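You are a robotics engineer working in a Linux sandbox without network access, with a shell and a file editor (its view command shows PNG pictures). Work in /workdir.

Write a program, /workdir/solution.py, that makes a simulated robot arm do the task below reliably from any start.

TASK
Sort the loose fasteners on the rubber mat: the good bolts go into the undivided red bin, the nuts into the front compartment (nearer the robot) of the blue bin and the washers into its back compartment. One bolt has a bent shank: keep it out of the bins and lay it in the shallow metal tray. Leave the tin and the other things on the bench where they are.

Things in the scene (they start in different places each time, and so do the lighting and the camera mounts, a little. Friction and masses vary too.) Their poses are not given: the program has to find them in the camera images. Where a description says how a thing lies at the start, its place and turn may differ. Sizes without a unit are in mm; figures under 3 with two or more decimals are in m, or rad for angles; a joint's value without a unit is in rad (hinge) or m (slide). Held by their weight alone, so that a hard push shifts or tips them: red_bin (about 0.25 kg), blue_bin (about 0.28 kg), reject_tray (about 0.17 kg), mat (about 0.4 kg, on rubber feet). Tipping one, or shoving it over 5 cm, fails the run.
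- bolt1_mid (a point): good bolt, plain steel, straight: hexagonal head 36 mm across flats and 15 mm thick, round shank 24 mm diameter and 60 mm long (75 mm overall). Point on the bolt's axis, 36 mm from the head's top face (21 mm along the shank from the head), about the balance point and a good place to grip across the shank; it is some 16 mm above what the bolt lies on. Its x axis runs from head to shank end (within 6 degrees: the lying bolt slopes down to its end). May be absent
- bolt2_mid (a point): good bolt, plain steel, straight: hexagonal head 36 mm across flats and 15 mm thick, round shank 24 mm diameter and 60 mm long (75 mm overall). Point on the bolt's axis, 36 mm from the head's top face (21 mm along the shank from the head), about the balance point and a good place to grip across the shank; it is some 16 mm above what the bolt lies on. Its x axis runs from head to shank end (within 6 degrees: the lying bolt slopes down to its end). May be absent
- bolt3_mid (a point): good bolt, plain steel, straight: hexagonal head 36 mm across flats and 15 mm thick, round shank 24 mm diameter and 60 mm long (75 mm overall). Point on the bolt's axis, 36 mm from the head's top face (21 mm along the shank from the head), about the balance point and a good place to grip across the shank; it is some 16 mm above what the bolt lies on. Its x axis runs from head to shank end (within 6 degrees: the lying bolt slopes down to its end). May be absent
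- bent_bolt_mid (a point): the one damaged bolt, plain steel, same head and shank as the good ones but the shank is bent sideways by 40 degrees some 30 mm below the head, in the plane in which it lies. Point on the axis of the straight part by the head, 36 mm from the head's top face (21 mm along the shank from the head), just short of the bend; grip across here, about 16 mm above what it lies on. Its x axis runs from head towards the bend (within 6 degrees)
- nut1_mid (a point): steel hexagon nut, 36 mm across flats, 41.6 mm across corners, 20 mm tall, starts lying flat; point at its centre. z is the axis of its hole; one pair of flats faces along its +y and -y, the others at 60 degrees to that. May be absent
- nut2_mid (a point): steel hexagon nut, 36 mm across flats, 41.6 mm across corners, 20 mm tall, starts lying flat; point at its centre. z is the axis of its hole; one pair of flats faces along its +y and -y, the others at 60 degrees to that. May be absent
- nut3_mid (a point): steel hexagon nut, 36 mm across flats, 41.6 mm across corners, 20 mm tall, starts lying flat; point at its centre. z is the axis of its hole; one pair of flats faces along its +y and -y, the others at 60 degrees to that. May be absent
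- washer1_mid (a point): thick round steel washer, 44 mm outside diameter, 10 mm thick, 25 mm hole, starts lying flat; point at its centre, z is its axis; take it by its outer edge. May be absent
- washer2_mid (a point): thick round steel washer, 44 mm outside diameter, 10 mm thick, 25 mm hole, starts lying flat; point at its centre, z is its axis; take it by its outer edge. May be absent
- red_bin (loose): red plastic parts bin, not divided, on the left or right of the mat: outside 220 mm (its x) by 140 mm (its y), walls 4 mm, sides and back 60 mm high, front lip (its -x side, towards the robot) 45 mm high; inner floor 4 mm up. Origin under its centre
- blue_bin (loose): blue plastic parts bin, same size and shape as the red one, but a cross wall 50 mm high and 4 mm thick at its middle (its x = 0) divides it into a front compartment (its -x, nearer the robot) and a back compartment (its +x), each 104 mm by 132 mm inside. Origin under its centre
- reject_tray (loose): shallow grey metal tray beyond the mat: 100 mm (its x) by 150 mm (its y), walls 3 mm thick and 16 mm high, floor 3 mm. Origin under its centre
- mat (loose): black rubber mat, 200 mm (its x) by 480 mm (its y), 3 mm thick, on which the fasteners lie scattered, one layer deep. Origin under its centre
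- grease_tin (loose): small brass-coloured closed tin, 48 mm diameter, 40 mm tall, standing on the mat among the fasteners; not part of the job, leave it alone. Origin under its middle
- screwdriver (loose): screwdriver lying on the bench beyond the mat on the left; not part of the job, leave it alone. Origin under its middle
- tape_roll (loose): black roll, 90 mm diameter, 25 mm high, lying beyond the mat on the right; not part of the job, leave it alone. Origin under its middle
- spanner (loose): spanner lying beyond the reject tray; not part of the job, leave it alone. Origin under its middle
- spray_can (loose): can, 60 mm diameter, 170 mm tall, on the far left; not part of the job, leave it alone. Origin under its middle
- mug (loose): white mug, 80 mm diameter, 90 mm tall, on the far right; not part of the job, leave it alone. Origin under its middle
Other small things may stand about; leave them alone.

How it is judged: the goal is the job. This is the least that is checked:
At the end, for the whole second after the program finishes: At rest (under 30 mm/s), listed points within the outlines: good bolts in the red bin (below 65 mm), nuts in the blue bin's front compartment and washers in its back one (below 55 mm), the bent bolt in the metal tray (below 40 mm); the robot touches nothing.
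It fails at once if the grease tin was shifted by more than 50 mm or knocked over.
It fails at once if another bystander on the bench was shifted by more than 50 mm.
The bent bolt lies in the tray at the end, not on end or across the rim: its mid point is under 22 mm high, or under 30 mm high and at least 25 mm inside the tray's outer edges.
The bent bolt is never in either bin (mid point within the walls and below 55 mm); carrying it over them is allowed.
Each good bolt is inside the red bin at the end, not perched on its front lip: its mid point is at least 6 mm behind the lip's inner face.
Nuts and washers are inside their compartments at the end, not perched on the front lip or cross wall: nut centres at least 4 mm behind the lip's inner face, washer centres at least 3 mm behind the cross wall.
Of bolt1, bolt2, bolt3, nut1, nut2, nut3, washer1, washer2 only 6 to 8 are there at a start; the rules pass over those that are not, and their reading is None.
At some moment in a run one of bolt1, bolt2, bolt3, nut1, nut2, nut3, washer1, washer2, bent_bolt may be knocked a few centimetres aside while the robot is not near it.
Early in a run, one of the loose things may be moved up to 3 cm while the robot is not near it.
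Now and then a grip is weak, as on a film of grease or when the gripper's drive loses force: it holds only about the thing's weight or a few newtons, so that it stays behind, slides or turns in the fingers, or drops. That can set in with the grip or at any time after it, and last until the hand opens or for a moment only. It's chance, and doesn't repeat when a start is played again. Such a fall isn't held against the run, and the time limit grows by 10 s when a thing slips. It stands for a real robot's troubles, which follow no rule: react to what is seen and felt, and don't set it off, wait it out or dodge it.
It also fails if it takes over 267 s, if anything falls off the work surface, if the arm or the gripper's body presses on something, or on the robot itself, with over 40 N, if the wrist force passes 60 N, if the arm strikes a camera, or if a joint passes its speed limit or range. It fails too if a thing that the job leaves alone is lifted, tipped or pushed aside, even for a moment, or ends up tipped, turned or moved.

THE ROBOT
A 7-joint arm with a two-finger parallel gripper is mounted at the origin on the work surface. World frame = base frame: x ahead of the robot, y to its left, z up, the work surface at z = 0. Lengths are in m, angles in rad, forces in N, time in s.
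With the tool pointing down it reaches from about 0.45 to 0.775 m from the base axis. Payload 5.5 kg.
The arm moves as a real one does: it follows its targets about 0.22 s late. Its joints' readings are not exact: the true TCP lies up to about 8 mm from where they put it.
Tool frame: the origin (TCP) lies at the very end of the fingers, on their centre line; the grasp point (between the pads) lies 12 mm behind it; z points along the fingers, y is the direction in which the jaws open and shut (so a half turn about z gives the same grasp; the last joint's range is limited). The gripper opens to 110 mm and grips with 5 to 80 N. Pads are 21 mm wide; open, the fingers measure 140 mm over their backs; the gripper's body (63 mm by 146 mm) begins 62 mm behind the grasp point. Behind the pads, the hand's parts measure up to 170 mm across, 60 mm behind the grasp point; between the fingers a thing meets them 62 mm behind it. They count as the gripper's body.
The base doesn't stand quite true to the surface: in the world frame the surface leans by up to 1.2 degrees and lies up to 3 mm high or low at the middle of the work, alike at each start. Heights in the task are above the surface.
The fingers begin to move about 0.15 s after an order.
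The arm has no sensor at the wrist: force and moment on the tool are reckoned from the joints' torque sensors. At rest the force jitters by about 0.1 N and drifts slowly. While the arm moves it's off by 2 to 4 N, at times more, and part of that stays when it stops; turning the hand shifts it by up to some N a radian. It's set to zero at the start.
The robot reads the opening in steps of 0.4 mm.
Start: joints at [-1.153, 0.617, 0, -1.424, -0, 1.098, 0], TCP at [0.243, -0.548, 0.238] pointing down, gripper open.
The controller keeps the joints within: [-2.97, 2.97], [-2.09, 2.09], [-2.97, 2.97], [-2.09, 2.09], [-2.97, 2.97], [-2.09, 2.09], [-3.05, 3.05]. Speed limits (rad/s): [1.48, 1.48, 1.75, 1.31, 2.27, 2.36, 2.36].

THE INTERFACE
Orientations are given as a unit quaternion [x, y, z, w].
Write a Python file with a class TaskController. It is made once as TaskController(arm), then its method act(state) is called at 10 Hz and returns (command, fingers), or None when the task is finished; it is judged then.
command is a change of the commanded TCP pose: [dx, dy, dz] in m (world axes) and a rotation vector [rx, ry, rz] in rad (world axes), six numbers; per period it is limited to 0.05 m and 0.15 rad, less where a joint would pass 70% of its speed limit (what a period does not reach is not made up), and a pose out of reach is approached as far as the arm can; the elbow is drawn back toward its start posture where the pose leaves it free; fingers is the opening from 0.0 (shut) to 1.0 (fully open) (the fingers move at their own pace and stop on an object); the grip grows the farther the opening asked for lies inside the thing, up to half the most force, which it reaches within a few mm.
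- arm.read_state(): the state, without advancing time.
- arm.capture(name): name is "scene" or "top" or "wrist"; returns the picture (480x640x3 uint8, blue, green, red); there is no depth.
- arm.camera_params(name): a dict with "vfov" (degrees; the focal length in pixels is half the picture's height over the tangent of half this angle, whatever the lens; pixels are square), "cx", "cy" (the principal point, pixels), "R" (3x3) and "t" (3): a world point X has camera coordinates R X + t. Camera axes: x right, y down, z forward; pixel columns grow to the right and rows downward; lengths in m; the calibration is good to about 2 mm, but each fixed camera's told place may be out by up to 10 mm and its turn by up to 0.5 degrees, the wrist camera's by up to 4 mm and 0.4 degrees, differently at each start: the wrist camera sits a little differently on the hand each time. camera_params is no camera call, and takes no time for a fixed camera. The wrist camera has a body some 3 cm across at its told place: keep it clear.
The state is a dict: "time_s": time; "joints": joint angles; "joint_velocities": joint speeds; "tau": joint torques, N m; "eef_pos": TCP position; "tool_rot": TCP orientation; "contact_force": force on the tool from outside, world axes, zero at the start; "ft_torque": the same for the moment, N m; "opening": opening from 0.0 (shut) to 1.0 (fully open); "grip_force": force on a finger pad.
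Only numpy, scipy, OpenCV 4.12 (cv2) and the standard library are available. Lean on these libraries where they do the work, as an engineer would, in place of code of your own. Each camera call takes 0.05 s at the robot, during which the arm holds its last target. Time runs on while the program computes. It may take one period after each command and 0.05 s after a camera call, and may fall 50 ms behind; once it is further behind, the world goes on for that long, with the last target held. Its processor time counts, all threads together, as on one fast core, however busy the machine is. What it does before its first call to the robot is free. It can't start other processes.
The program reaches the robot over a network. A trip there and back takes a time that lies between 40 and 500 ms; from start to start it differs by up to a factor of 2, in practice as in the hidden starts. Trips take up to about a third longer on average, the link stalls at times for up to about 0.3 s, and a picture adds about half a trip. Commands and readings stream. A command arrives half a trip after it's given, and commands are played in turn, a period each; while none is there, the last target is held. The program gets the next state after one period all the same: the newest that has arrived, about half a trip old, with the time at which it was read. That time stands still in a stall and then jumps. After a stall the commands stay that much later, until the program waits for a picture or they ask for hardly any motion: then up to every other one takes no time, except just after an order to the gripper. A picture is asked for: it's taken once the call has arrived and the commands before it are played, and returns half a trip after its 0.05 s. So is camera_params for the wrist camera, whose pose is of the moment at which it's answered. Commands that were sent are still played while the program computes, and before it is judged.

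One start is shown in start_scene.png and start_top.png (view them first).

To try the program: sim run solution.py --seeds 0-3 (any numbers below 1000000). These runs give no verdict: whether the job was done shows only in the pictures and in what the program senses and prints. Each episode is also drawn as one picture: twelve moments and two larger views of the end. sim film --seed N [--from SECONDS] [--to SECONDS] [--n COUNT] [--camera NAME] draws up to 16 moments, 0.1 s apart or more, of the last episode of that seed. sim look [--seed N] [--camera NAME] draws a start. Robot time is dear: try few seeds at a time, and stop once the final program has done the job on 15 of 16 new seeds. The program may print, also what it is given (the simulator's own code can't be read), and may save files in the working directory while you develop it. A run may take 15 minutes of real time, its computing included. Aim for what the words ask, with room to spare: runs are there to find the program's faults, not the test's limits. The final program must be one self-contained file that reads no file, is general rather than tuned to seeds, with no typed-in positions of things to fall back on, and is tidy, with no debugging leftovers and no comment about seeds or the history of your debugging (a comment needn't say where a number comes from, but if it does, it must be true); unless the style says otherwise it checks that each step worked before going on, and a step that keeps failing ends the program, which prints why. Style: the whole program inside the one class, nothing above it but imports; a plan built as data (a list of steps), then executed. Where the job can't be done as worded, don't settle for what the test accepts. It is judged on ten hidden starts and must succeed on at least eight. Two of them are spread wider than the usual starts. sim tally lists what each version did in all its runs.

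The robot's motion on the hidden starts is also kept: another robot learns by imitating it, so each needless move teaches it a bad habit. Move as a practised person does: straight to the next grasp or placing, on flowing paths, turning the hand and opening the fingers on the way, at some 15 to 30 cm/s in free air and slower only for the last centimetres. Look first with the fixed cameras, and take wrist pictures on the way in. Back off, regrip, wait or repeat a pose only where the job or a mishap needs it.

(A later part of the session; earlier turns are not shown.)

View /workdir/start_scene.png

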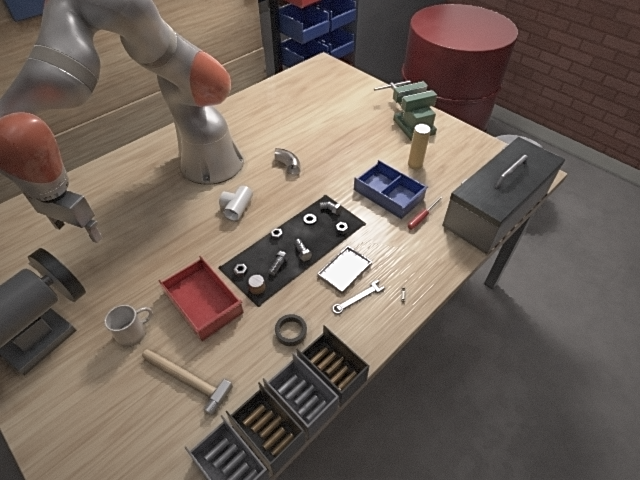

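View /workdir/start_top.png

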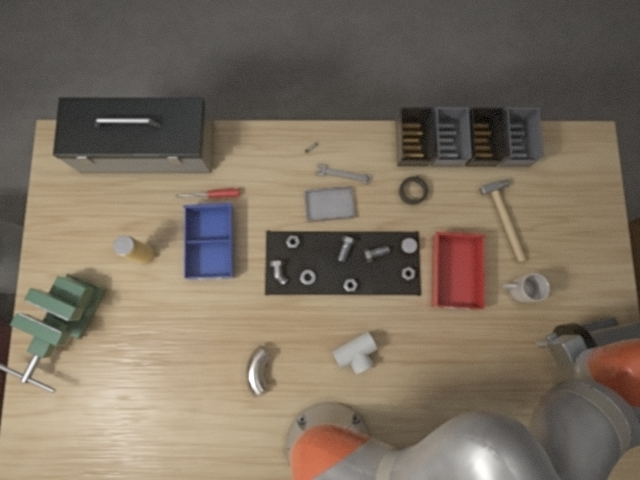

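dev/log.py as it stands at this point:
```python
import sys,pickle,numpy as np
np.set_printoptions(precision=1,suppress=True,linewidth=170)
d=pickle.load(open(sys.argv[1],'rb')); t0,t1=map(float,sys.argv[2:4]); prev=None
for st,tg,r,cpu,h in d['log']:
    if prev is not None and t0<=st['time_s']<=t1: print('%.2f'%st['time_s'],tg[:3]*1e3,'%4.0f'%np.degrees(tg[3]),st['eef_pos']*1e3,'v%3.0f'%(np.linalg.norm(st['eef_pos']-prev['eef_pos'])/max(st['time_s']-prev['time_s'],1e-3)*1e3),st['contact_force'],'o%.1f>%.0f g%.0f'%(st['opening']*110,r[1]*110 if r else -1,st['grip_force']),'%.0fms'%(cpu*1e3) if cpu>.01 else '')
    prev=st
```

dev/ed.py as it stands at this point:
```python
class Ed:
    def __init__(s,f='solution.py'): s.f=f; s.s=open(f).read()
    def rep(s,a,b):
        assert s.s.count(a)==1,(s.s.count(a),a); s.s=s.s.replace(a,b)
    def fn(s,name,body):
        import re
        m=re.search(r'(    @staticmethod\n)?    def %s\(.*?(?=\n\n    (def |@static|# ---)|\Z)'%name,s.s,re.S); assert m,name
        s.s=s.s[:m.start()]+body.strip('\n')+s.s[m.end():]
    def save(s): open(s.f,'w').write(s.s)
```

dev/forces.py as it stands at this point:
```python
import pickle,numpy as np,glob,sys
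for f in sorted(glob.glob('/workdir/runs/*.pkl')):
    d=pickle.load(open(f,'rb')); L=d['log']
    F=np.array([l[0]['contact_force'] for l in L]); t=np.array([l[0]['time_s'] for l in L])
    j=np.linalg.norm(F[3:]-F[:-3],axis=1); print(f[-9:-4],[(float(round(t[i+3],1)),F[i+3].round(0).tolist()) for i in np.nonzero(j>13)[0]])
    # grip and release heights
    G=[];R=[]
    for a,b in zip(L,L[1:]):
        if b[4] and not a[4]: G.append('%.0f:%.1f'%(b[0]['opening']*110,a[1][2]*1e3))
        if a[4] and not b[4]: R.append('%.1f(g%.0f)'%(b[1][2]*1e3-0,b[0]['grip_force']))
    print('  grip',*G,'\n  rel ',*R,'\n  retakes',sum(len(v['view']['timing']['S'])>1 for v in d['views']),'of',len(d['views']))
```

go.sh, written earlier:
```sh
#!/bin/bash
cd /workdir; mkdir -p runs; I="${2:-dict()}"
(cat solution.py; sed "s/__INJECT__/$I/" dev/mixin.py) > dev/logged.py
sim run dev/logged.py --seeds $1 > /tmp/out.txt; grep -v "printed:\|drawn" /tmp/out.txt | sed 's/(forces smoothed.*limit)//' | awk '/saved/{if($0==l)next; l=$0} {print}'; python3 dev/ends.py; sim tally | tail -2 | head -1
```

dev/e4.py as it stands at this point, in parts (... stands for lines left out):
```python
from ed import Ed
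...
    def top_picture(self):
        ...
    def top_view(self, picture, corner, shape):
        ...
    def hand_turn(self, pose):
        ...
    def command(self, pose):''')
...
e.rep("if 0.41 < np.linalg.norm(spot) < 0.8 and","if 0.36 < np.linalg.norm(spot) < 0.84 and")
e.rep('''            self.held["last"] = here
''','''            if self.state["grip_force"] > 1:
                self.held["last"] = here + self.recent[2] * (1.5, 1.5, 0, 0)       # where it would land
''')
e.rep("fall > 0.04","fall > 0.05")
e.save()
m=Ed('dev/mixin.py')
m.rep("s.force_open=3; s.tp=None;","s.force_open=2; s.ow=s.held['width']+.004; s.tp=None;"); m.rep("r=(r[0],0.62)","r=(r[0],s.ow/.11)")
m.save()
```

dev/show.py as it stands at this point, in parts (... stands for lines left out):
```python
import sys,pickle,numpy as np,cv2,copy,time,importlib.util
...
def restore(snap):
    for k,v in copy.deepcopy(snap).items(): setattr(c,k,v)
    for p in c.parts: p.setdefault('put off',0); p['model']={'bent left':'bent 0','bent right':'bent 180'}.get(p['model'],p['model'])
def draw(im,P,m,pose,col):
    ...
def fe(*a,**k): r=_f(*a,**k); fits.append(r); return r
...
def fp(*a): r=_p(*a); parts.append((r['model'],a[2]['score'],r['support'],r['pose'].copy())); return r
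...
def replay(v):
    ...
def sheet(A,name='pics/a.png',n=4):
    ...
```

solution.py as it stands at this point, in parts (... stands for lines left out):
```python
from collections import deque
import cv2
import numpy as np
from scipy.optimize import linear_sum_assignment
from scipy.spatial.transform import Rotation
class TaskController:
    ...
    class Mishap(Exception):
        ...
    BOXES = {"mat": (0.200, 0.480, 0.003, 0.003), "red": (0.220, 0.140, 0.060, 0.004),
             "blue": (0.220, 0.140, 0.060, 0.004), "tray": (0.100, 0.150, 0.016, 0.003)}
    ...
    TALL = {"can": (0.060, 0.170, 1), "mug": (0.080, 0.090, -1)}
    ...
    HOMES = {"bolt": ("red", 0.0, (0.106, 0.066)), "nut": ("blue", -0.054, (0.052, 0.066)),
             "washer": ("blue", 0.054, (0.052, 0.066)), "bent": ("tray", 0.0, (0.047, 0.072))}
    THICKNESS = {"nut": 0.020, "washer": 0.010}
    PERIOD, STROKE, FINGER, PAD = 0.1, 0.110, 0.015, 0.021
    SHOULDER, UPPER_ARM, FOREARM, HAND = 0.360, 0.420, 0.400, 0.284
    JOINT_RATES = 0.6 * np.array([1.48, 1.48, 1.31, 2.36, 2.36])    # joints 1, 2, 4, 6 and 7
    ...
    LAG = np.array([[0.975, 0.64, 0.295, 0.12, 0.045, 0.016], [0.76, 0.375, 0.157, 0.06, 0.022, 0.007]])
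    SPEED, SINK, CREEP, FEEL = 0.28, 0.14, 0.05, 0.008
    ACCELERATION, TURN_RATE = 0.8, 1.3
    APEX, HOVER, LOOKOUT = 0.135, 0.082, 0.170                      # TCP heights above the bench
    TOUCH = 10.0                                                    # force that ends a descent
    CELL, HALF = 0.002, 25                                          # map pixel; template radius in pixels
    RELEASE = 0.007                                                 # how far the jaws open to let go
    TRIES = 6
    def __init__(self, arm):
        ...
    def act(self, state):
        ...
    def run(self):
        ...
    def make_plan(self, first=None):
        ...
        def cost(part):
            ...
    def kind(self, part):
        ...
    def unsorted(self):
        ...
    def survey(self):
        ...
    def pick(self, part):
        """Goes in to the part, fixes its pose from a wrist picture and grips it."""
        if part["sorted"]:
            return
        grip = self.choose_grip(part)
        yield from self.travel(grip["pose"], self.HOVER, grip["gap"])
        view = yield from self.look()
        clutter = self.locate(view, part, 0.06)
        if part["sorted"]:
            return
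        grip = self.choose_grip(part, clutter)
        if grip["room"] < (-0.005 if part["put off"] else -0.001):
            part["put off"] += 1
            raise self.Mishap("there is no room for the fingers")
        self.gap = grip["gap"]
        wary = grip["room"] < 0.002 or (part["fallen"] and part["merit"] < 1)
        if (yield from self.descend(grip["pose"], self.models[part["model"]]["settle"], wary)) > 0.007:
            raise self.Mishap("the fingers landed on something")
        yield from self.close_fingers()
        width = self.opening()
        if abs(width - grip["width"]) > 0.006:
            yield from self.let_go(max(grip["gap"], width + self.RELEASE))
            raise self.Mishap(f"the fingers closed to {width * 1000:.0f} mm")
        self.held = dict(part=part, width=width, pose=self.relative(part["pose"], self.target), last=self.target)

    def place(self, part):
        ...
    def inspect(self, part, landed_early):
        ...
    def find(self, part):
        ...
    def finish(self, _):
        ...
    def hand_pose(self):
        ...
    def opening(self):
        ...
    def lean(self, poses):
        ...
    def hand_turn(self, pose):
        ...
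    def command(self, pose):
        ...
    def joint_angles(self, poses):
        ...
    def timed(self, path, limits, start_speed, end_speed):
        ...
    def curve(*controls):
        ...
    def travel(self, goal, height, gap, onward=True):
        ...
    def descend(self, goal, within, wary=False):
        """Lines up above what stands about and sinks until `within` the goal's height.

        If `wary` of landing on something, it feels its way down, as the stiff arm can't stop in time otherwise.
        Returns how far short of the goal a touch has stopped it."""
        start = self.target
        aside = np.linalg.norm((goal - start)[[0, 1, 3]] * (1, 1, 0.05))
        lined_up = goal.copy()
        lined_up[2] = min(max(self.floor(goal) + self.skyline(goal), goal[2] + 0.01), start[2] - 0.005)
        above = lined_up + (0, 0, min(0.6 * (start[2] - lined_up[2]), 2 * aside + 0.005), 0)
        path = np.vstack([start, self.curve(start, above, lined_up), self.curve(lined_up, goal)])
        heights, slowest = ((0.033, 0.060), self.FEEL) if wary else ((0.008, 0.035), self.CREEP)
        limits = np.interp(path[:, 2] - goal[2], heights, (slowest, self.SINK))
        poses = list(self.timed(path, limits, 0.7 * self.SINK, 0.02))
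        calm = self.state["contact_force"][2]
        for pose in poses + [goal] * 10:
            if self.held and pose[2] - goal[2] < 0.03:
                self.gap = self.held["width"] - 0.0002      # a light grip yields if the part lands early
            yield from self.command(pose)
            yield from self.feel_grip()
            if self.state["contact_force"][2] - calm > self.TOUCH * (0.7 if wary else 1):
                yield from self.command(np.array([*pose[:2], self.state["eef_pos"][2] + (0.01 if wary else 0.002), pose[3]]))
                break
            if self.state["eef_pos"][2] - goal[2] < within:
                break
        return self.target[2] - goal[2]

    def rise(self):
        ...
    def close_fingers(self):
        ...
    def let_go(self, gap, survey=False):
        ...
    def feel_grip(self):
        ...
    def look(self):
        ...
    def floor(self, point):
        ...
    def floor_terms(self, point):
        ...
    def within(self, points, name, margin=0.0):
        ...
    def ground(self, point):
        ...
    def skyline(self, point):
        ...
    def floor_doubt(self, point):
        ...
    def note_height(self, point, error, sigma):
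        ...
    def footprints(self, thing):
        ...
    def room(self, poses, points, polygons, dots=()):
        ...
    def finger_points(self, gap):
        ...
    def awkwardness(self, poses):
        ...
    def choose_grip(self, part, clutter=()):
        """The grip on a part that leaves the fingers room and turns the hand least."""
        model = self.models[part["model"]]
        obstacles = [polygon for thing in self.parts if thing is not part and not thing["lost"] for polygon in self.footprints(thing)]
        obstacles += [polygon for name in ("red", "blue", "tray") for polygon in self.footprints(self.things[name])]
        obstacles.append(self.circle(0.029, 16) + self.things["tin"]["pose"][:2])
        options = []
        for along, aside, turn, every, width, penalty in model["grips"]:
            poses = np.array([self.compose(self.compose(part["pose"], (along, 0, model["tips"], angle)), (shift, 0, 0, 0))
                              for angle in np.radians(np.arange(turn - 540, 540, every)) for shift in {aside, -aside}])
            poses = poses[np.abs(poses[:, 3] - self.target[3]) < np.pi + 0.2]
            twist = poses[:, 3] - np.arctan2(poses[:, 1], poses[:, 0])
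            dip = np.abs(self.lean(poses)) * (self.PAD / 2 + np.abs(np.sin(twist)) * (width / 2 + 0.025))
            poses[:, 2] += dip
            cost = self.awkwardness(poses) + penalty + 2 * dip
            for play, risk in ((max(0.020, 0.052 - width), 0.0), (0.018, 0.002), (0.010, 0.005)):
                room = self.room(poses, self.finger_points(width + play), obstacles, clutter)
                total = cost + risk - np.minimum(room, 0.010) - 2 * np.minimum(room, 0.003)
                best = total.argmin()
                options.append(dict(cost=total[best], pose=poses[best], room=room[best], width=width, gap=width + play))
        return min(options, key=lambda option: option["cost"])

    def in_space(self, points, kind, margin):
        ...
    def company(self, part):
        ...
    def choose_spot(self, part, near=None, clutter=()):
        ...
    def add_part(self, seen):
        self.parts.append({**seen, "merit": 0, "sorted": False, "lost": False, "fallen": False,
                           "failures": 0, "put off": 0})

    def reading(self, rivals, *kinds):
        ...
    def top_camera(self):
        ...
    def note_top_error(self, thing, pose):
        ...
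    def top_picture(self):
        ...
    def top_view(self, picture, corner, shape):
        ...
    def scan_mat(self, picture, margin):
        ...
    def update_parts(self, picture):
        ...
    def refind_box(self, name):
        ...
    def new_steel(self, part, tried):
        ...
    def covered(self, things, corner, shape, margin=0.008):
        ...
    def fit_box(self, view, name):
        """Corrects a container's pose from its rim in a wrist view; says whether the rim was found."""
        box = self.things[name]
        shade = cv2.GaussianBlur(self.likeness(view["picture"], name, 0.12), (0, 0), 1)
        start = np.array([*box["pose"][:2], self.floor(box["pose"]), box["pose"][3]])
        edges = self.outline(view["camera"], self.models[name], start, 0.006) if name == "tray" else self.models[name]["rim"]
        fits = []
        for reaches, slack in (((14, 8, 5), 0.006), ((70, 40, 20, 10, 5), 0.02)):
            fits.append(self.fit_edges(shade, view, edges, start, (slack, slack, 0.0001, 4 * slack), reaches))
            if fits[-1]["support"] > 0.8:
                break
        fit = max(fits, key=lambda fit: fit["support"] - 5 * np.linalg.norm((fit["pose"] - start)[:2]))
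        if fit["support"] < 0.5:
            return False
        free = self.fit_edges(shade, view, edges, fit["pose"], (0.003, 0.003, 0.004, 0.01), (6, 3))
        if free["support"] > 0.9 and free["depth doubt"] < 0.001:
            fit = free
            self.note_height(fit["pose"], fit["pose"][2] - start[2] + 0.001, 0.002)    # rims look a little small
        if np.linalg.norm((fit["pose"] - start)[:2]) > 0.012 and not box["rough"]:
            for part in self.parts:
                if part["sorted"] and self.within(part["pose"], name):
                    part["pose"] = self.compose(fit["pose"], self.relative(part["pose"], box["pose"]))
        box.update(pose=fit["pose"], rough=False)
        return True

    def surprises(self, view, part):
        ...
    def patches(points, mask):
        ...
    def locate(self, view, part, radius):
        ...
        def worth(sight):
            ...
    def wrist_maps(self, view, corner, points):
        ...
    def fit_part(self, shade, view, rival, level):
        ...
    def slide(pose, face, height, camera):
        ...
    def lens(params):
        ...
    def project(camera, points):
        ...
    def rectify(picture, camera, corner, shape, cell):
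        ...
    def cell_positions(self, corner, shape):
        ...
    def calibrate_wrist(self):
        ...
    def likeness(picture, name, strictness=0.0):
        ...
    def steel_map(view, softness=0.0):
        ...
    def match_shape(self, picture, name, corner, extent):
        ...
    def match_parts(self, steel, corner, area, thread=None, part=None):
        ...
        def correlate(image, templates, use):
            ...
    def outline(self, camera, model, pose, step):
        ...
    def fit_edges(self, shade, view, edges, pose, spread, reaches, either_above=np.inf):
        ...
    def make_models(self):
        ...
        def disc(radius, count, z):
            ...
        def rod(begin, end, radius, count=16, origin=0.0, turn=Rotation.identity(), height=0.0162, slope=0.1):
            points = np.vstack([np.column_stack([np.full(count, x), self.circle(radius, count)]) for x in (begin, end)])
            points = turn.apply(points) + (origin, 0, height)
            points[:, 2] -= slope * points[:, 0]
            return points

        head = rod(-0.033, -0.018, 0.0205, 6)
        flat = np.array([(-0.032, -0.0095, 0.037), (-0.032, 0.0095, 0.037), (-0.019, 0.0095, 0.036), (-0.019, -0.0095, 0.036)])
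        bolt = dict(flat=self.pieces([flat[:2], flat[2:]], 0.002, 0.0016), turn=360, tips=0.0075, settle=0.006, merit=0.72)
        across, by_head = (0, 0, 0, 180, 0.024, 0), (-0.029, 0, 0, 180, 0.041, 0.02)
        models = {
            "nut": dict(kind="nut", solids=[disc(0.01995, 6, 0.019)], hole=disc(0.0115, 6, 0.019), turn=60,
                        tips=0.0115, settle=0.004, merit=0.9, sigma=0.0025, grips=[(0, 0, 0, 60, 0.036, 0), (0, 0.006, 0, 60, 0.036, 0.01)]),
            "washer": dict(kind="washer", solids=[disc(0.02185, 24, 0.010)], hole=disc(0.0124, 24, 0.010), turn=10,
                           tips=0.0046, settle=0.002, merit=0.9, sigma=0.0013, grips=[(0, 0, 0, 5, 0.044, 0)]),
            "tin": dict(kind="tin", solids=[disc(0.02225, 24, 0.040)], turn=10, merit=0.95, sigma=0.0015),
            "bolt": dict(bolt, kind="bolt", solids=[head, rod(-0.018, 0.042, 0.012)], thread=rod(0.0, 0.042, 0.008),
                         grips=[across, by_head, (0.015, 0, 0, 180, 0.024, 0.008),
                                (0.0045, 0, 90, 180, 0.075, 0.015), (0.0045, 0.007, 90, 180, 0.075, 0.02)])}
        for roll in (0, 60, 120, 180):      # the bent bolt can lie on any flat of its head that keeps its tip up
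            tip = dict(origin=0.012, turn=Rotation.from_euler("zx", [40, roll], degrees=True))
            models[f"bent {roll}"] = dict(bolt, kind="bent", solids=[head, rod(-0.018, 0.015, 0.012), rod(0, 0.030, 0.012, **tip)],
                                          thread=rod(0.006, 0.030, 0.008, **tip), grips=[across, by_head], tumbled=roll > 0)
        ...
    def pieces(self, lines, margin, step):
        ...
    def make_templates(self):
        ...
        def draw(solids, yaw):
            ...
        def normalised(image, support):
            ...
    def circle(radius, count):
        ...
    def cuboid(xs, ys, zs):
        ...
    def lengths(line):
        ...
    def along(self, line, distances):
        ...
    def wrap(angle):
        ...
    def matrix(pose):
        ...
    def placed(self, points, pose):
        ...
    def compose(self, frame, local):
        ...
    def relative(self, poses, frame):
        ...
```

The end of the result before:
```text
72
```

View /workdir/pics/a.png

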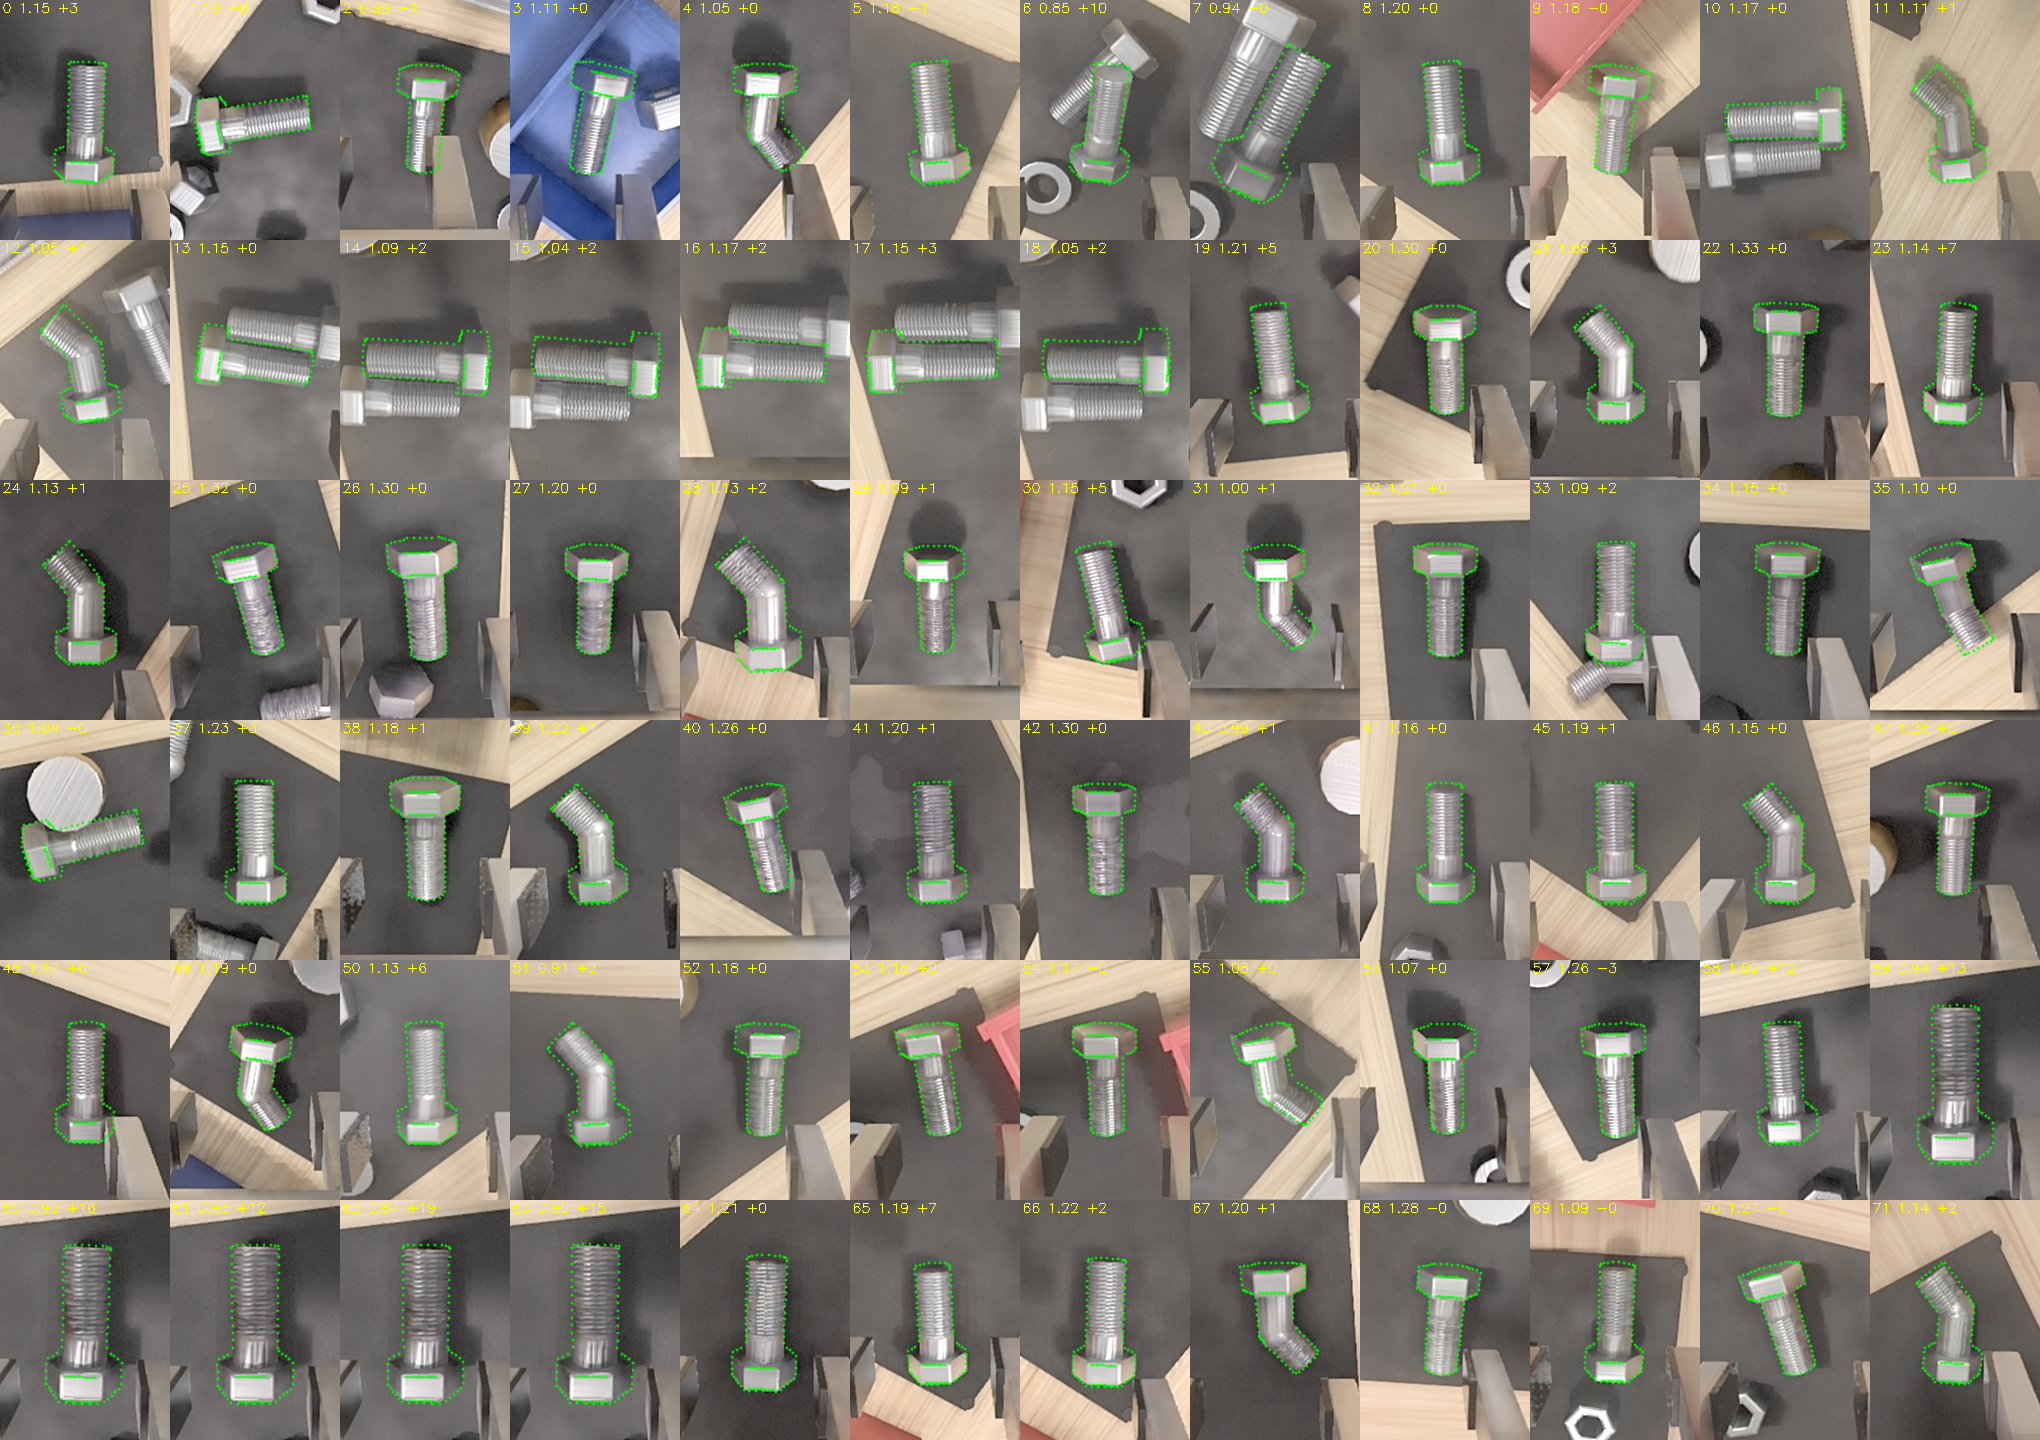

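```bash
cd /workdir; sim film --seed 17 --from 13.3 --to 14.4 --n 8 --camera wrist; python3 dev/log.py runs/r_36486.pkl 9.5 11
```

View /workdir/pics/part_10_17.png

```text
picture: /workdir/pics/part_10_17.png
9.56 [553.3 -56.6  15. ]  -98 [553.4 -56.7  36.3] v 92 [1.8 0.9 0.6] o52.0>52 g0 
9.65 [553.3 -56.6  15. ]  -98 [553.4 -56.7  29.5] v 74 [ 1.7 -1.   0.2] o52.0>52 g0 
9.76 [553.3 -56.6  15. ]  -98 [553.3 -56.7  23.1] v 59 [ 2.3 -0.3 -0.8] o52.0>52 g0 
9.86 [553.3 -56.6  15. ]  -98 [553.3 -56.6  18.7] v 44 [ 1.7 -1.2  1.3] o52.0>0 g0 
9.96 [553.3 -56.6  15. ]  -98 [553.3 -56.6  16.5] v 22 [0.7 0.3 2.9] o52.0>0 g0 
10.06 [553.3 -56.6  15. ]  -98 [553.3 -56.6  15.5] v  9 [ 1.  -0.2  3.5] o52.0>0 g0 
10.16 [553.3 -56.6  15. ]  -98 [553.3 -56.6  15.2] v  3 [ 1.  -0.   3.3] o29.2>0 g0 
10.25 [553.3 -56.6  21.9]  -98 [553.3 -56.6  15.1] v  1 [-0.2  0.4  5.7] o23.2>0 g40 
10.36 [553.3 -56.6  36.9]  -98 [553.3 -56.6  15.1] v  0 [-0.6  0.3  6.6] o23.2>0 g40 
10.46 [553.3 -56.6  58. ]  -98 [553.2 -56.6  15.7] v  7 [ 1.1 -0.3 -2.2] o23.2>0 g40 
10.56 [551.8 -52.1  80.6]  -97 [553.1 -56.6  19.8] v 41 [ 2.6 -1.1 -3.9] o23.2>0 g40 
10.66 [547.  -37.6  99.1]  -97 [553.2 -56.6  29.5] v 98 [ 1.7  0.5 -4.8] o23.2>0 g40 
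10.76 [539.3 -14.3 112. ]  -97 [553.2 -56.2  45.3] v158 [ 2.7  0.4 -3. ] o23.2>0 g40 
10.86 [530.9  11.1 119.8]  -96 [552.5 -53.3  64.7] v196 [ 2.  -4.6 -2.9] o23.2>0 g40 
10.96 [522.3  37.2 124.9]  -96 [549.7 -44.   83.8] v214 [ 2.7 -1.5 -0.2] o23.2>0 g40
```

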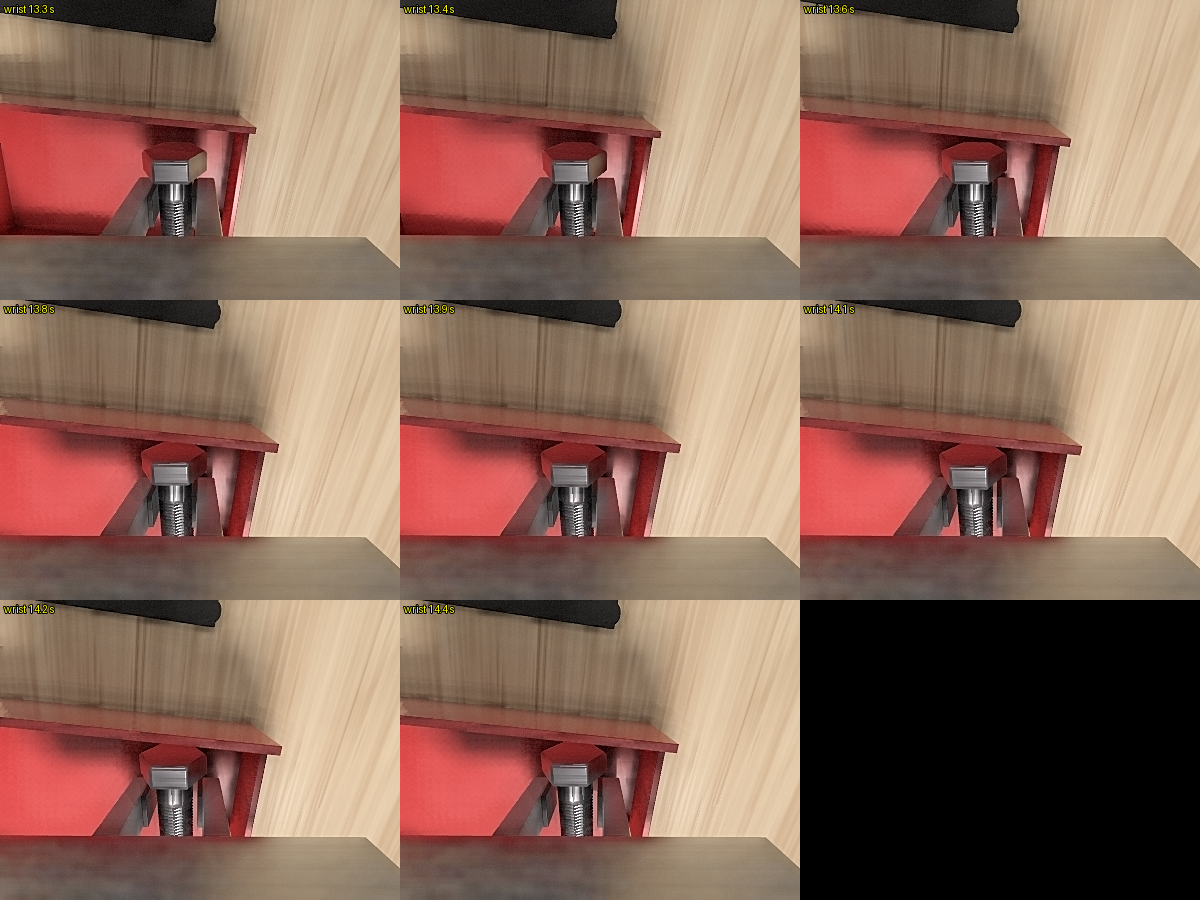

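```bash
cd /workdir && export OPENBLAS_NUM_THREADS=1; cat > /tmp/e.py <<'E'
import sys,re; sys.path.insert(0,'dev')
from ed import Ed
e=Ed()
e.rep('self.gap = self.held["width"] - 0.0002 ','self.gap = self.held["width"] - 0.00007')
e.rep('''        for along, aside, turn, every, width, penalty in model["grips"]:
''','''        for way in model["grips"]:
            along, aside, turn, every, width, penalty = way
''')
e.rep('''cost = self.awkwardness(poses) + penalty + 2 * dip''','''cost = self.awkwardness(poses) + penalty + 2 * dip + 0.012 * part["bad grips"].count(way)''')
e.rep('''room=room[best], width=width, gap=width + play))''','''room=room[best], width=width, gap=width + play, way=way))''')
e.rep('''> 0.007:
            raise self.Mishap("the fingers landed''','''> 0.007:
            part["bad grips"].append(grip["way"])
            raise self.Mishap("the fingers landed''')
e.rep('''            yield from self.let_go(max(grip["gap"], width + self.RELEASE))
''','''            part["bad grips"].append(grip["way"])
            yield from self.let_go(max(grip["gap"], width + self.RELEASE))
''')
e.rep('"failures": 0, "put off": 0}','"failures": 0, "put off": 0, "bad grips": []}')
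e.rep('grips=[across, by_head], tumbled','grips=[across, by_head, (0.005, 0, 0, 180, 0.025, 0.008)], tumbled')
e.save()
s=open('dev/mixin.py').read()
s=s.replace("        s.dump()\n","""        s.dump()
        if s.held and s.INJECT.get('touch'):
            g=goal-(0,0,.018,0); yield from super().descend(g,0.001,True); z=s.state['eef_pos'][2]; n=s.HOMES[s.kind(s.held['part'])][0]
            print('  TOUCH %s at %s yaw %.0f: clearance %.1f, floor error %.1f (est %.1f +-%.1f) picked at %s'%(s.held['part']['model'],np.round(goal[:2]*1e3),np.degrees(goal[3]),(goal[2]-z)*1e3,(z+s.held['pose'][2]-s.BOXES[n][3]-s.floor(goal))*1e3,s.floor(goal)*1e3,s.floor_doubt(goal)*1e3,np.round(s.held['part']['pose'][:3]*1e3,1)))
            return 0
""")
open('dev/mixin.py','w').write(s)
E
python3 /tmp/e.py; sed -i "s/p.setdefault('put off',0);/p.setdefault('put off',0); p.setdefault('bad grips',[]);/" dev/show.py; mv runs/*.pkl old/; dev/go.sh 17,19,20 "dict(touch=1)"
```

```text
seed 17: ran (85.93 s, 0.97 s of it while the program computed)
  peaks : {'wrist_N': 32.83, 'joint_speed': 0.6}
    saved /workdir/runs/r_36486.pkl
      TOUCH nut at [ 488. -285.] yaw -73: clearance 6.4, floor error 0.5 (est 5.1 +-3.4) picked at [ 549.1 -153.     7.8]
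      TOUCH bolt at [399. 394.] yaw -83: clearance 0.3, floor error 5.4 (est -0.1 +-2.2) picked at [553.6 -55.2   7.5]
      TOUCH bolt at [456. 401.] yaw -43: clearance 4.4, floor error 0.5 (est 2.5 +-1.4) picked at [443.9 231.2   6.6]
      TOUCH washer at [ 588. -287.] yaw -73: clearance 9.5, floor error -3.3 (est 7.8 +-2.7) picked at [537.4 241.8   7.1]
    43.3 s, place washer: it slipped from the fingers.
      TOUCH washer at [ 590. -344.] yaw -58: clearance 8.0, floor error -1.6 (est 8.0 +-1.6) picked at [523.9  41.4   8.9]
      TOUCH bolt at [523. 422.] yaw -73: clearance 4.1, floor error 0.4 (est 3.8 +-1.0) picked at [532.2 159.8   7.8]
      TOUCH nut at [ 480. -342.] yaw -58: clearance 11.2, floor error -1.7 (est 7.5 +-1.7) picked at [429.2 155.1   8.2]
      TOUCH bent 0 at [670. 124.] yaw -83: clearance 7.6, floor error -2.8 (est 5.4 +-1.3) picked at [448.7  55.4   8.7]
    Done: 8 parts sorted.
seed 19: ran (76.54 s, 0.94 s of it while the program computed)
  peaks : {'wrist_N': 45.89, 'joint_speed': 0.59}
    saved /workdir/runs/r_34348.pkl
      TOUCH washer at [ 441. -263.] yaw -75: clearance 5.7, floor error 0.6 (est 6.1 +-2.8) picked at [ 556.6 -129.     8.7]
      TOUCH bolt at [430. 407.] yaw -84: clearance 2.1, floor error 3.5 (est 1.2 +-2.1) picked at [442.7  -3.4   8.2]
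      TOUCH washer at [ 441. -320.] yaw -75: clearance 6.6, floor error -0.2 (est 6.2 +-1.5) picked at [569.6 160.9   6.4]
      TOUCH nut at [ 339. -257.] yaw -75: clearance 3.6, floor error 1.9 (est 5.2 +-2.0) picked at [546.3 -40.    7.3]
      TOUCH nut at [ 335. -313.] yaw -90: clearance 7.6, floor error 1.9 (est 5.6 +-2.1) picked at [555.8  42.1   6.8]
      TOUCH bolt at [546. 420.] yaw -74: clearance 3.4, floor error 1.5 (est 1.9 +-1.4) picked at [447.8 154.5   5.7]
    62.9 s, pick bent: the wrist camera does not show it.
      TOUCH bent 180 at [696. 127.] yaw 84: clearance 10.5, floor error -5.6 (est 4.7 +-1.4) picked at [ 368.5 -137.5    4.6]
    Done: 7 parts sorted.
seed 20: ran (84.54 s, 1.02 s of it while the program computed)
  peaks : {'wrist_N': 36.9, 'joint_speed': 0.58}
    saved /workdir/runs/r_32752.pkl
      TOUCH washer at [ 524. -449.] yaw -34: clearance 8.7, floor error 0.1 (est 8.5 +-5.2) picked at [ 447.4 -129.8   10.9]
      TOUCH bolt at [436. 283.] yaw -53: clearance 6.4, floor error -1.0 (est 6.9 +-2.0) picked at [ 456.9 -220.4   11.1]
      TOUCH nut at [ 421. -407.] yaw -93: clearance 2.9, floor error 2.2 (est 8.7 +-1.5) picked at [540.8 161.8  10.4]
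      TOUCH nut at [ 408. -450.] yaw -144: clearance 8.3, floor error 1.2 (est 9.2 +-1.4) picked at [434.8 -50.9  10.8]
      TOUCH nut at [ 443. -440.] yaw -18: clearance 0.7, floor error 8.8 (est 9.2 +-1.2) picked at [430.2  22.4  10.7]
      TOUCH bolt at [470. 328.] yaw -23: clearance 3.3, floor error 1.4 (est 6.1 +-1.2) picked at [518.6  35.1  10.7]
      TOUCH bolt at [554. 310.] yaw -78: clearance 5.6, floor error -0.8 (est 5.6 +-1.3) picked at [448.7 157.4   9.8]
      TOUCH bent 0 at [ 686. -139.] yaw -71: clearance 7.0, floor error -2.0 (est 6.1 +-1.5) picked at [543.9 -64.7   9.6]
    Done: 8 parts sorted.
3 run
version 12, dev/logged.py: 3 runs, on seeds 17,19-20; peak wrist force 46 N, highest fall 4 mm, largest shift of a thing to be left alone 0 mm
```

```bash
cd /workdir && export OPENBLAS_NUM_THREADS=1; python3 dev/forces.py 'runs/*.pkl'; python3 - <<'E'
import sys; sys.path.insert(0,'dev')
from show import *
import glob
for f in sorted(glob.glob('runs/*.pkl')):
  d=pickle.load(open(f,'rb')); print(f)
  nh=c.note_height
  for v in d['views']:
    L=[]
    def n2(p,e,s): L.append('%s h%.1f s%.1f'%(np.round(p[:2]*1e3),(c.floor(p)+e)*1e3,s*1e3)); nh(p,e,s)
    c.note_height=n2; im,t=replay(v)
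    if L: print('  ',t[0][:32],L)
  c.note_height=nh
E
```

```text
32752 [(10.9, [-8.0, 3.0, 26.0]), (11.4, [-3.0, -1.0, -0.0]), (21.0, [-8.0, -3.0, 30.0]), (21.1, [-8.0, -4.0, 37.0]), (21.5, [-4.0, 1.0, -0.0]), (21.6, [-3.0, 1.0, -1.0]), (21.7, [-4.0, 2.0, -2.0]), (31.0, [-2.0, 4.0, 15.0]), (31.1, [-5.0, 6.0, 27.0]), (31.2, [-5.0, 4.0, 28.0]), (31.6, [4.0, 0.0, 0.0]), (31.7, [4.0, -0.0, -0.0]), (31.8, [4.0, -0.0, -1.0]), (42.2, [4.0, -1.0, 14.0]), (42.4, [3.0, 2.0, 27.0]), (42.8, [7.0, -0.0, 0.0]), (42.9, [7.0, -1.0, -0.0]), (52.4, [-3.0, -2.0, 16.0]), (52.5, [-2.0, -1.0, 27.0]), (52.6, [-2.0, -2.0, 20.0]), (52.9, [-4.0, -1.0, 0.0]), (53.0, [-3.0, -1.0, -0.0]), (53.1, [-4.0, -1.0, -3.0]), (57.3, [2.0, -1.0, -6.0]), (62.3, [-8.0, -3.0, 15.0]), (62.4, [-11.0, -5.0, 35.0]), (62.5, [-11.0, -5.0, 36.0]), (62.8, [-3.0, -3.0, -0.0]), (62.9, [-4.0, -2.0, -1.0]), (63.0, [-4.0, -2.0, -2.0]), (71.3, [-4.0, -3.0, 19.0]), (71.4, [-7.0, -5.0, 33.0]), (71.8, [3.0, -0.0, -0.0]), (71.8, [3.0, 0.0, -2.0]), (81.3, [-3.0, 2.0, 14.0]), (81.4, [-3.0, 2.0, 20.0]), (81.8, [1.0, 2.0, -3.0])]
  grip 43:15.5 23:18.6 35:21.9 35:22.3 35:22.2 23:18.2 23:17.3 24:17.1 
  rel  27.4(g21) 27.9(g16) 36.8(g13) 36.0(g13) 43.9(g27) 29.4(g16) 26.5(g16) 25.0(g16) 
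  retakes 0 of 17
34348 [(10.0, [-6.0, 6.0, 39.0]), (10.1, [-8.0, 8.0, 53.0]), (10.5, [0.0, 2.0, -2.0]), (10.6, [1.0, 2.0, -4.0]), (14.5, [1.0, -1.0, -8.0]), (20.0, [-5.0, -4.0, 27.0]), (20.0, [-6.0, -5.0, 29.0]), (20.4, [1.0, 2.0, -3.0]), (20.5, [2.0, 1.0, -4.0]), (30.0, [-4.0, 5.0, 27.0]), (30.1, [-6.0, 5.0, 32.0]), (30.5, [1.0, 0.0, -2.0]), (30.6, [1.0, 0.0, -3.0]), (39.1, [-4.0, 4.0, 28.0]), (39.2, [-3.0, 3.0, 29.0]), (39.5, [1.0, -1.0, -2.0]), (39.6, [1.0, 0.0, -2.0]), (49.2, [-2.0, 5.0, 30.0]), (49.3, [-1.0, 3.0, 27.0]), (49.6, [1.0, 1.0, -2.0]), (49.7, [1.0, 1.0, -3.0]), (54.2, [2.0, 2.0, -10.0]), (59.5, [-3.0, 2.0, 17.0]), (60.0, [0.0, 2.0, -3.0]), (73.5, [-1.0, -2.0, 10.0]), (73.8, [0.0, -1.0, -3.0]), (73.9, [-0.0, -1.0, -5.0]), (74.0, [-0.0, -2.0, -2.0])]
  grip 43:13.3 23:15.7 43:11.0 35:18.8 35:18.3 23:13.2 25:16.8 
  rel  25.8(g24) 26.6(g16) 25.0(g17) 33.1(g14) 33.6(g15) 25.4(g16) 24.9(g15) 
  retakes 1 of 17
36486 [(9.6, [-2.0, 4.0, 22.0]), (9.7, [-5.0, 4.0, 29.0]), (9.8, [-5.0, 2.0, 30.0]), (10.2, [-0.0, 1.0, 1.0]), (10.3, [0.0, 1.0, 1.0]), (10.4, [0.0, 1.0, 0.0]), (18.9, [-3.0, -1.0, 19.0]), (19.0, [-3.0, -3.0, 34.0]), (19.4, [1.0, 1.0, -0.0]), (19.5, [0.0, 1.0, -1.0]), (27.7, [-4.0, -3.0, 25.0]), (28.1, [-0.0, 0.0, 1.0]), (38.6, [-3.0, 4.0, 22.0]), (38.6, [-6.0, 5.0, 31.0]), (39.0, [1.0, 0.0, 1.0]), (39.1, [1.0, 0.0, 0.0]), (52.1, [-3.0, 2.0, 15.0]), (52.2, [-6.0, 4.0, 30.0]), (52.6, [-0.0, 0.0, 1.0]), (52.6, [-1.0, 0.0, 1.0]), (62.4, [-2.0, -2.0, 14.0]), (62.5, [-4.0, -4.0, 29.0]), (62.9, [2.0, 0.0, 1.0]), (63.0, [2.0, -0.0, 2.0]), (66.6, [1.0, 2.0, -1.0]), (73.2, [-5.0, 5.0, 28.0]), (73.3, [-5.0, 4.0, 30.0]), (73.6, [1.0, 2.0, 2.0]), (73.7, [2.0, 1.0, 1.0]), (83.2, [-2.0, -1.0, 17.0]), (83.6, [3.0, -1.0, 1.0])]
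  grip 35:19.3 23:15.0 23:14.1 43:11.7 43:13.5 43:13.5 23:15.3 35:19.7 23:16.2 
  rel  31.6(g14) 27.2(g16) 24.8(g16) 23.4(g17) 82.7(g0) 25.2(g22) 25.9(g16) 31.9(g14) 23.5(g17) 
  retakes 2 of 18
runs/r_32752.pkl
   2.9s 65ms washer>washer d[ 4 12  ['[ 447. -130.] h8.1 s1.3']
   17.2s 4ms red [(0.96, 0.1), (0.9 ['[498. 309.] h6.7 s2.0']
   22.9s 30ms nut>nut d[-4 -2  7 10 ['[541. 162.] h8.1 s2.5']
   27.6s 4ms blue [(0.96, 0.1), (0. ['[ 474. -448.] h8.9 s2.0']
   33.8s 39ms nut>nut d[ 0  1  8 90 ['[435. -51.] h7.5 s2.5']
   38.2s 4ms blue [(0.96, 0.1), (0. ['[ 474. -447.] h9.9 s2.0']
   45.2s 29ms nut>nut d[-1  2  8 11 ['[430.  22.] h8.0 s2.5']
   58.9s 4ms red [(0.81, 0.1), (0.9 ['[495. 309.] h4.9 s2.0']
   67.6s 9ms red [(0.78, 0.1), (0.7 ['[495. 310.] h3.7 s2.0']
   73.9s 87ms bent 0>bent 0 d[ -1   ['[ 549. -136.] h5.4 s1.5']
   77.2s 6ms tray [(1.0, 0.1), (0.9 ['[ 686. -146.] h6.5 s2.0']
   83.0s 205ms bent 0>bent 0 d[ -4  ['[ 686. -146.] h6.4 s2.0']
runs/r_34348.pkl
   3.3s 41ms washer>washer d[-6 -4  ['[ 557. -129.] h5.9 s1.3']
   16.7s 4ms red [(0.8, 0.1), (0.94 ['[495. 427.] h1.0 s2.0']
   26.2s 4ms blue [(0.84, 0.1), (0. ['[ 387. -294.] h5.3 s2.0']
   32.5s 34ms nut>nut d[-2  1  4 26 ['[546. -39.] h1.7 s2.5']
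   41.7s 31ms nut>nut d[  -2    1   ['[556.  42.] h4.2 s2.5']
   55.9s 4ms red [(0.99, 0.1), (0.9 ['[494. 426.] h2.7 s2.0']
   69.0s 4ms tray [(0.99, 0.1), (0. ['[696. 108.] h5.5 s2.0']
   75.0s 128ms bent 180>bent 180 d[ ['[695. 106.] h7.5 s2.0']
runs/r_36486.pkl
   3.0s 35ms nut>nut d[ 14  -2   5  ['[ 549. -153.] h5.2 s2.5']
   15.9s 9ms red [(0.79, 0.1), (0.7 ['[463. 415.] h-0.3 s2.0']
   21.1s 53ms bolt>bolt d[ -7  -3   ['[537. 242.] h5.2 s1.3', '[429. 154.] h5.6 s2.5']
   30.0s 52ms washer>washer d[-2  1 ['[537. 242.] h4.3 s1.3']
   41.2s 42ms washer>washer d[ 2  0 ['[524.  41.] h6.6 s1.3']
   48.1s 4ms blue [(0.94, 0.1), (0. ['[ 535. -321.] h6.3 s2.0']
   58.9s 4ms red [(0.89, 0.1), (0.9 ['[459. 414.] h5.8 s2.0']
   64.8s 30ms nut>nut d[ -3   0   5 ['[430. 155.] h7.2 s2.5']
   79.2s 4ms tray [(0.99, 0.1), (0. ['[670. 137.] h5.8 s2.0']
   84.4s 169ms bent 0>bent 60 d[ 3  ['[670. 136.] h6.6 s2.0']
```

```bash
cd /workdir && export OPENBLAS_NUM_THREADS=1; cat > /tmp/e.py <<'E'
import sys,re; sys.path.insert(0,'dev')
from ed import Ed
e=Ed()
e.rep('''            self.note_height(fit["pose"], fit["pose"][2] - start[2] + 0.001, 0.002)    # rims look a little small
''','''            bias = 0.0 if name == "tray" else 0.002         # the bins' rims look a little small
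            self.note_height(fit["pose"], fit["pose"][2] - start[2] + bias, 0.0025)
''')
e.save()
E
python3 /tmp/e.py; mv runs/*.pkl old/; dev/go.sh 8-11 "{2:9,4:14,'bent':13}"
```

View /workdir/pics/ends.png

```text
seed 8: stopped at 48.64 s: the force at the wrist passed 60 N (48.64 s, 0.91 s of it while the program computed)
  peaks : {'wrist_N': 60.94, 'joint_speed': 0.44}
    saved /workdir/runs/r_36216.pkl
      INJECT drop bolt [ 0.562 -0.181  0.08 ]
    13.9 s, place bolt: it slipped from the fingers.
      INJECT drop nut [0.52  0.054 0.131]
    26.8 s, place nut: it slipped from the fingers.
seed 9: ran (71.22 s, 1.1 s of it while the program computed)
  peaks : {'wrist_N': 10.38, 'joint_speed': 0.59}
    saved /workdir/runs/r_36208.pkl
    10.9 s, place bolt: it slipped from the fingers.
    21.2 s, place bolt: it slipped from the fingers.
    52.7 s, pick bent: the wrist camera does not show it.
      INJECT drop bent 60 [0.475 0.22  0.131]
    58.2 s, place bent: it slipped from the fingers.
      wary at 61.1
    Done: 7 parts sorted.
seed 10: ran (87.03 s, 1.94 s of it while the program computed)
  peaks : {'wrist_N': 10.21, 'joint_speed': 0.57}
    saved /workdir/runs/r_27743.pkl
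      INJECT drop bolt [0.434 0.105 0.099]
    12.4 s, place bolt: it slipped from the fingers.
    16.8 s, place bolt: it slipped from the fingers.
      INJECT drop bolt [ 0.439 -0.092  0.132]
    20.6 s, place bolt: it slipped from the fingers.
      INJECT drop bent 0 [ 0.535 -0.049  0.128]
    75.4 s, place bent: it slipped from the fingers.
      wary at 77.4
    Done: 9 parts sorted.
seed 11: ran (84.95 s, 1.77 s of it while the program computed)
  peaks : {'wrist_N': 24.72, 'joint_speed': 0.58}
    saved /workdir/runs/r_52952.pkl
      INJECT drop washer [ 0.576 -0.099  0.108]
    12.2 s, place washer: it slipped from the fingers.
      INJECT drop nut [ 0.502 -0.037  0.134]
    24.8 s, place nut: it slipped from the fingers.
    36.2 s, place bolt: it slipped from the fingers.
      wary at 54.5
      INJECT drop bent 0 [0.624 0.078 0.134]
    65.4 s, place bent: it slipped from the fingers.
      wary at 70.5
    74.9 s, pick bent: the fingers landed on something.
    75.4 s, pick bent: the wrist camera does not show it.
      wary at 77.9
    80.9 s, pick bent: the fingers landed on something.
    81.6 s, pick bent: the wrist camera does not show it.
    83.5 s, pick bent: the wrist camera does not show it.
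    Stopped: this bent failed 6 times.
4 run
version 13, dev/logged.py: 4 runs, on seeds 8-11; peak wrist force 61 N, highest fall 95 mm, largest shift of a thing to be left alone 39 mm
```

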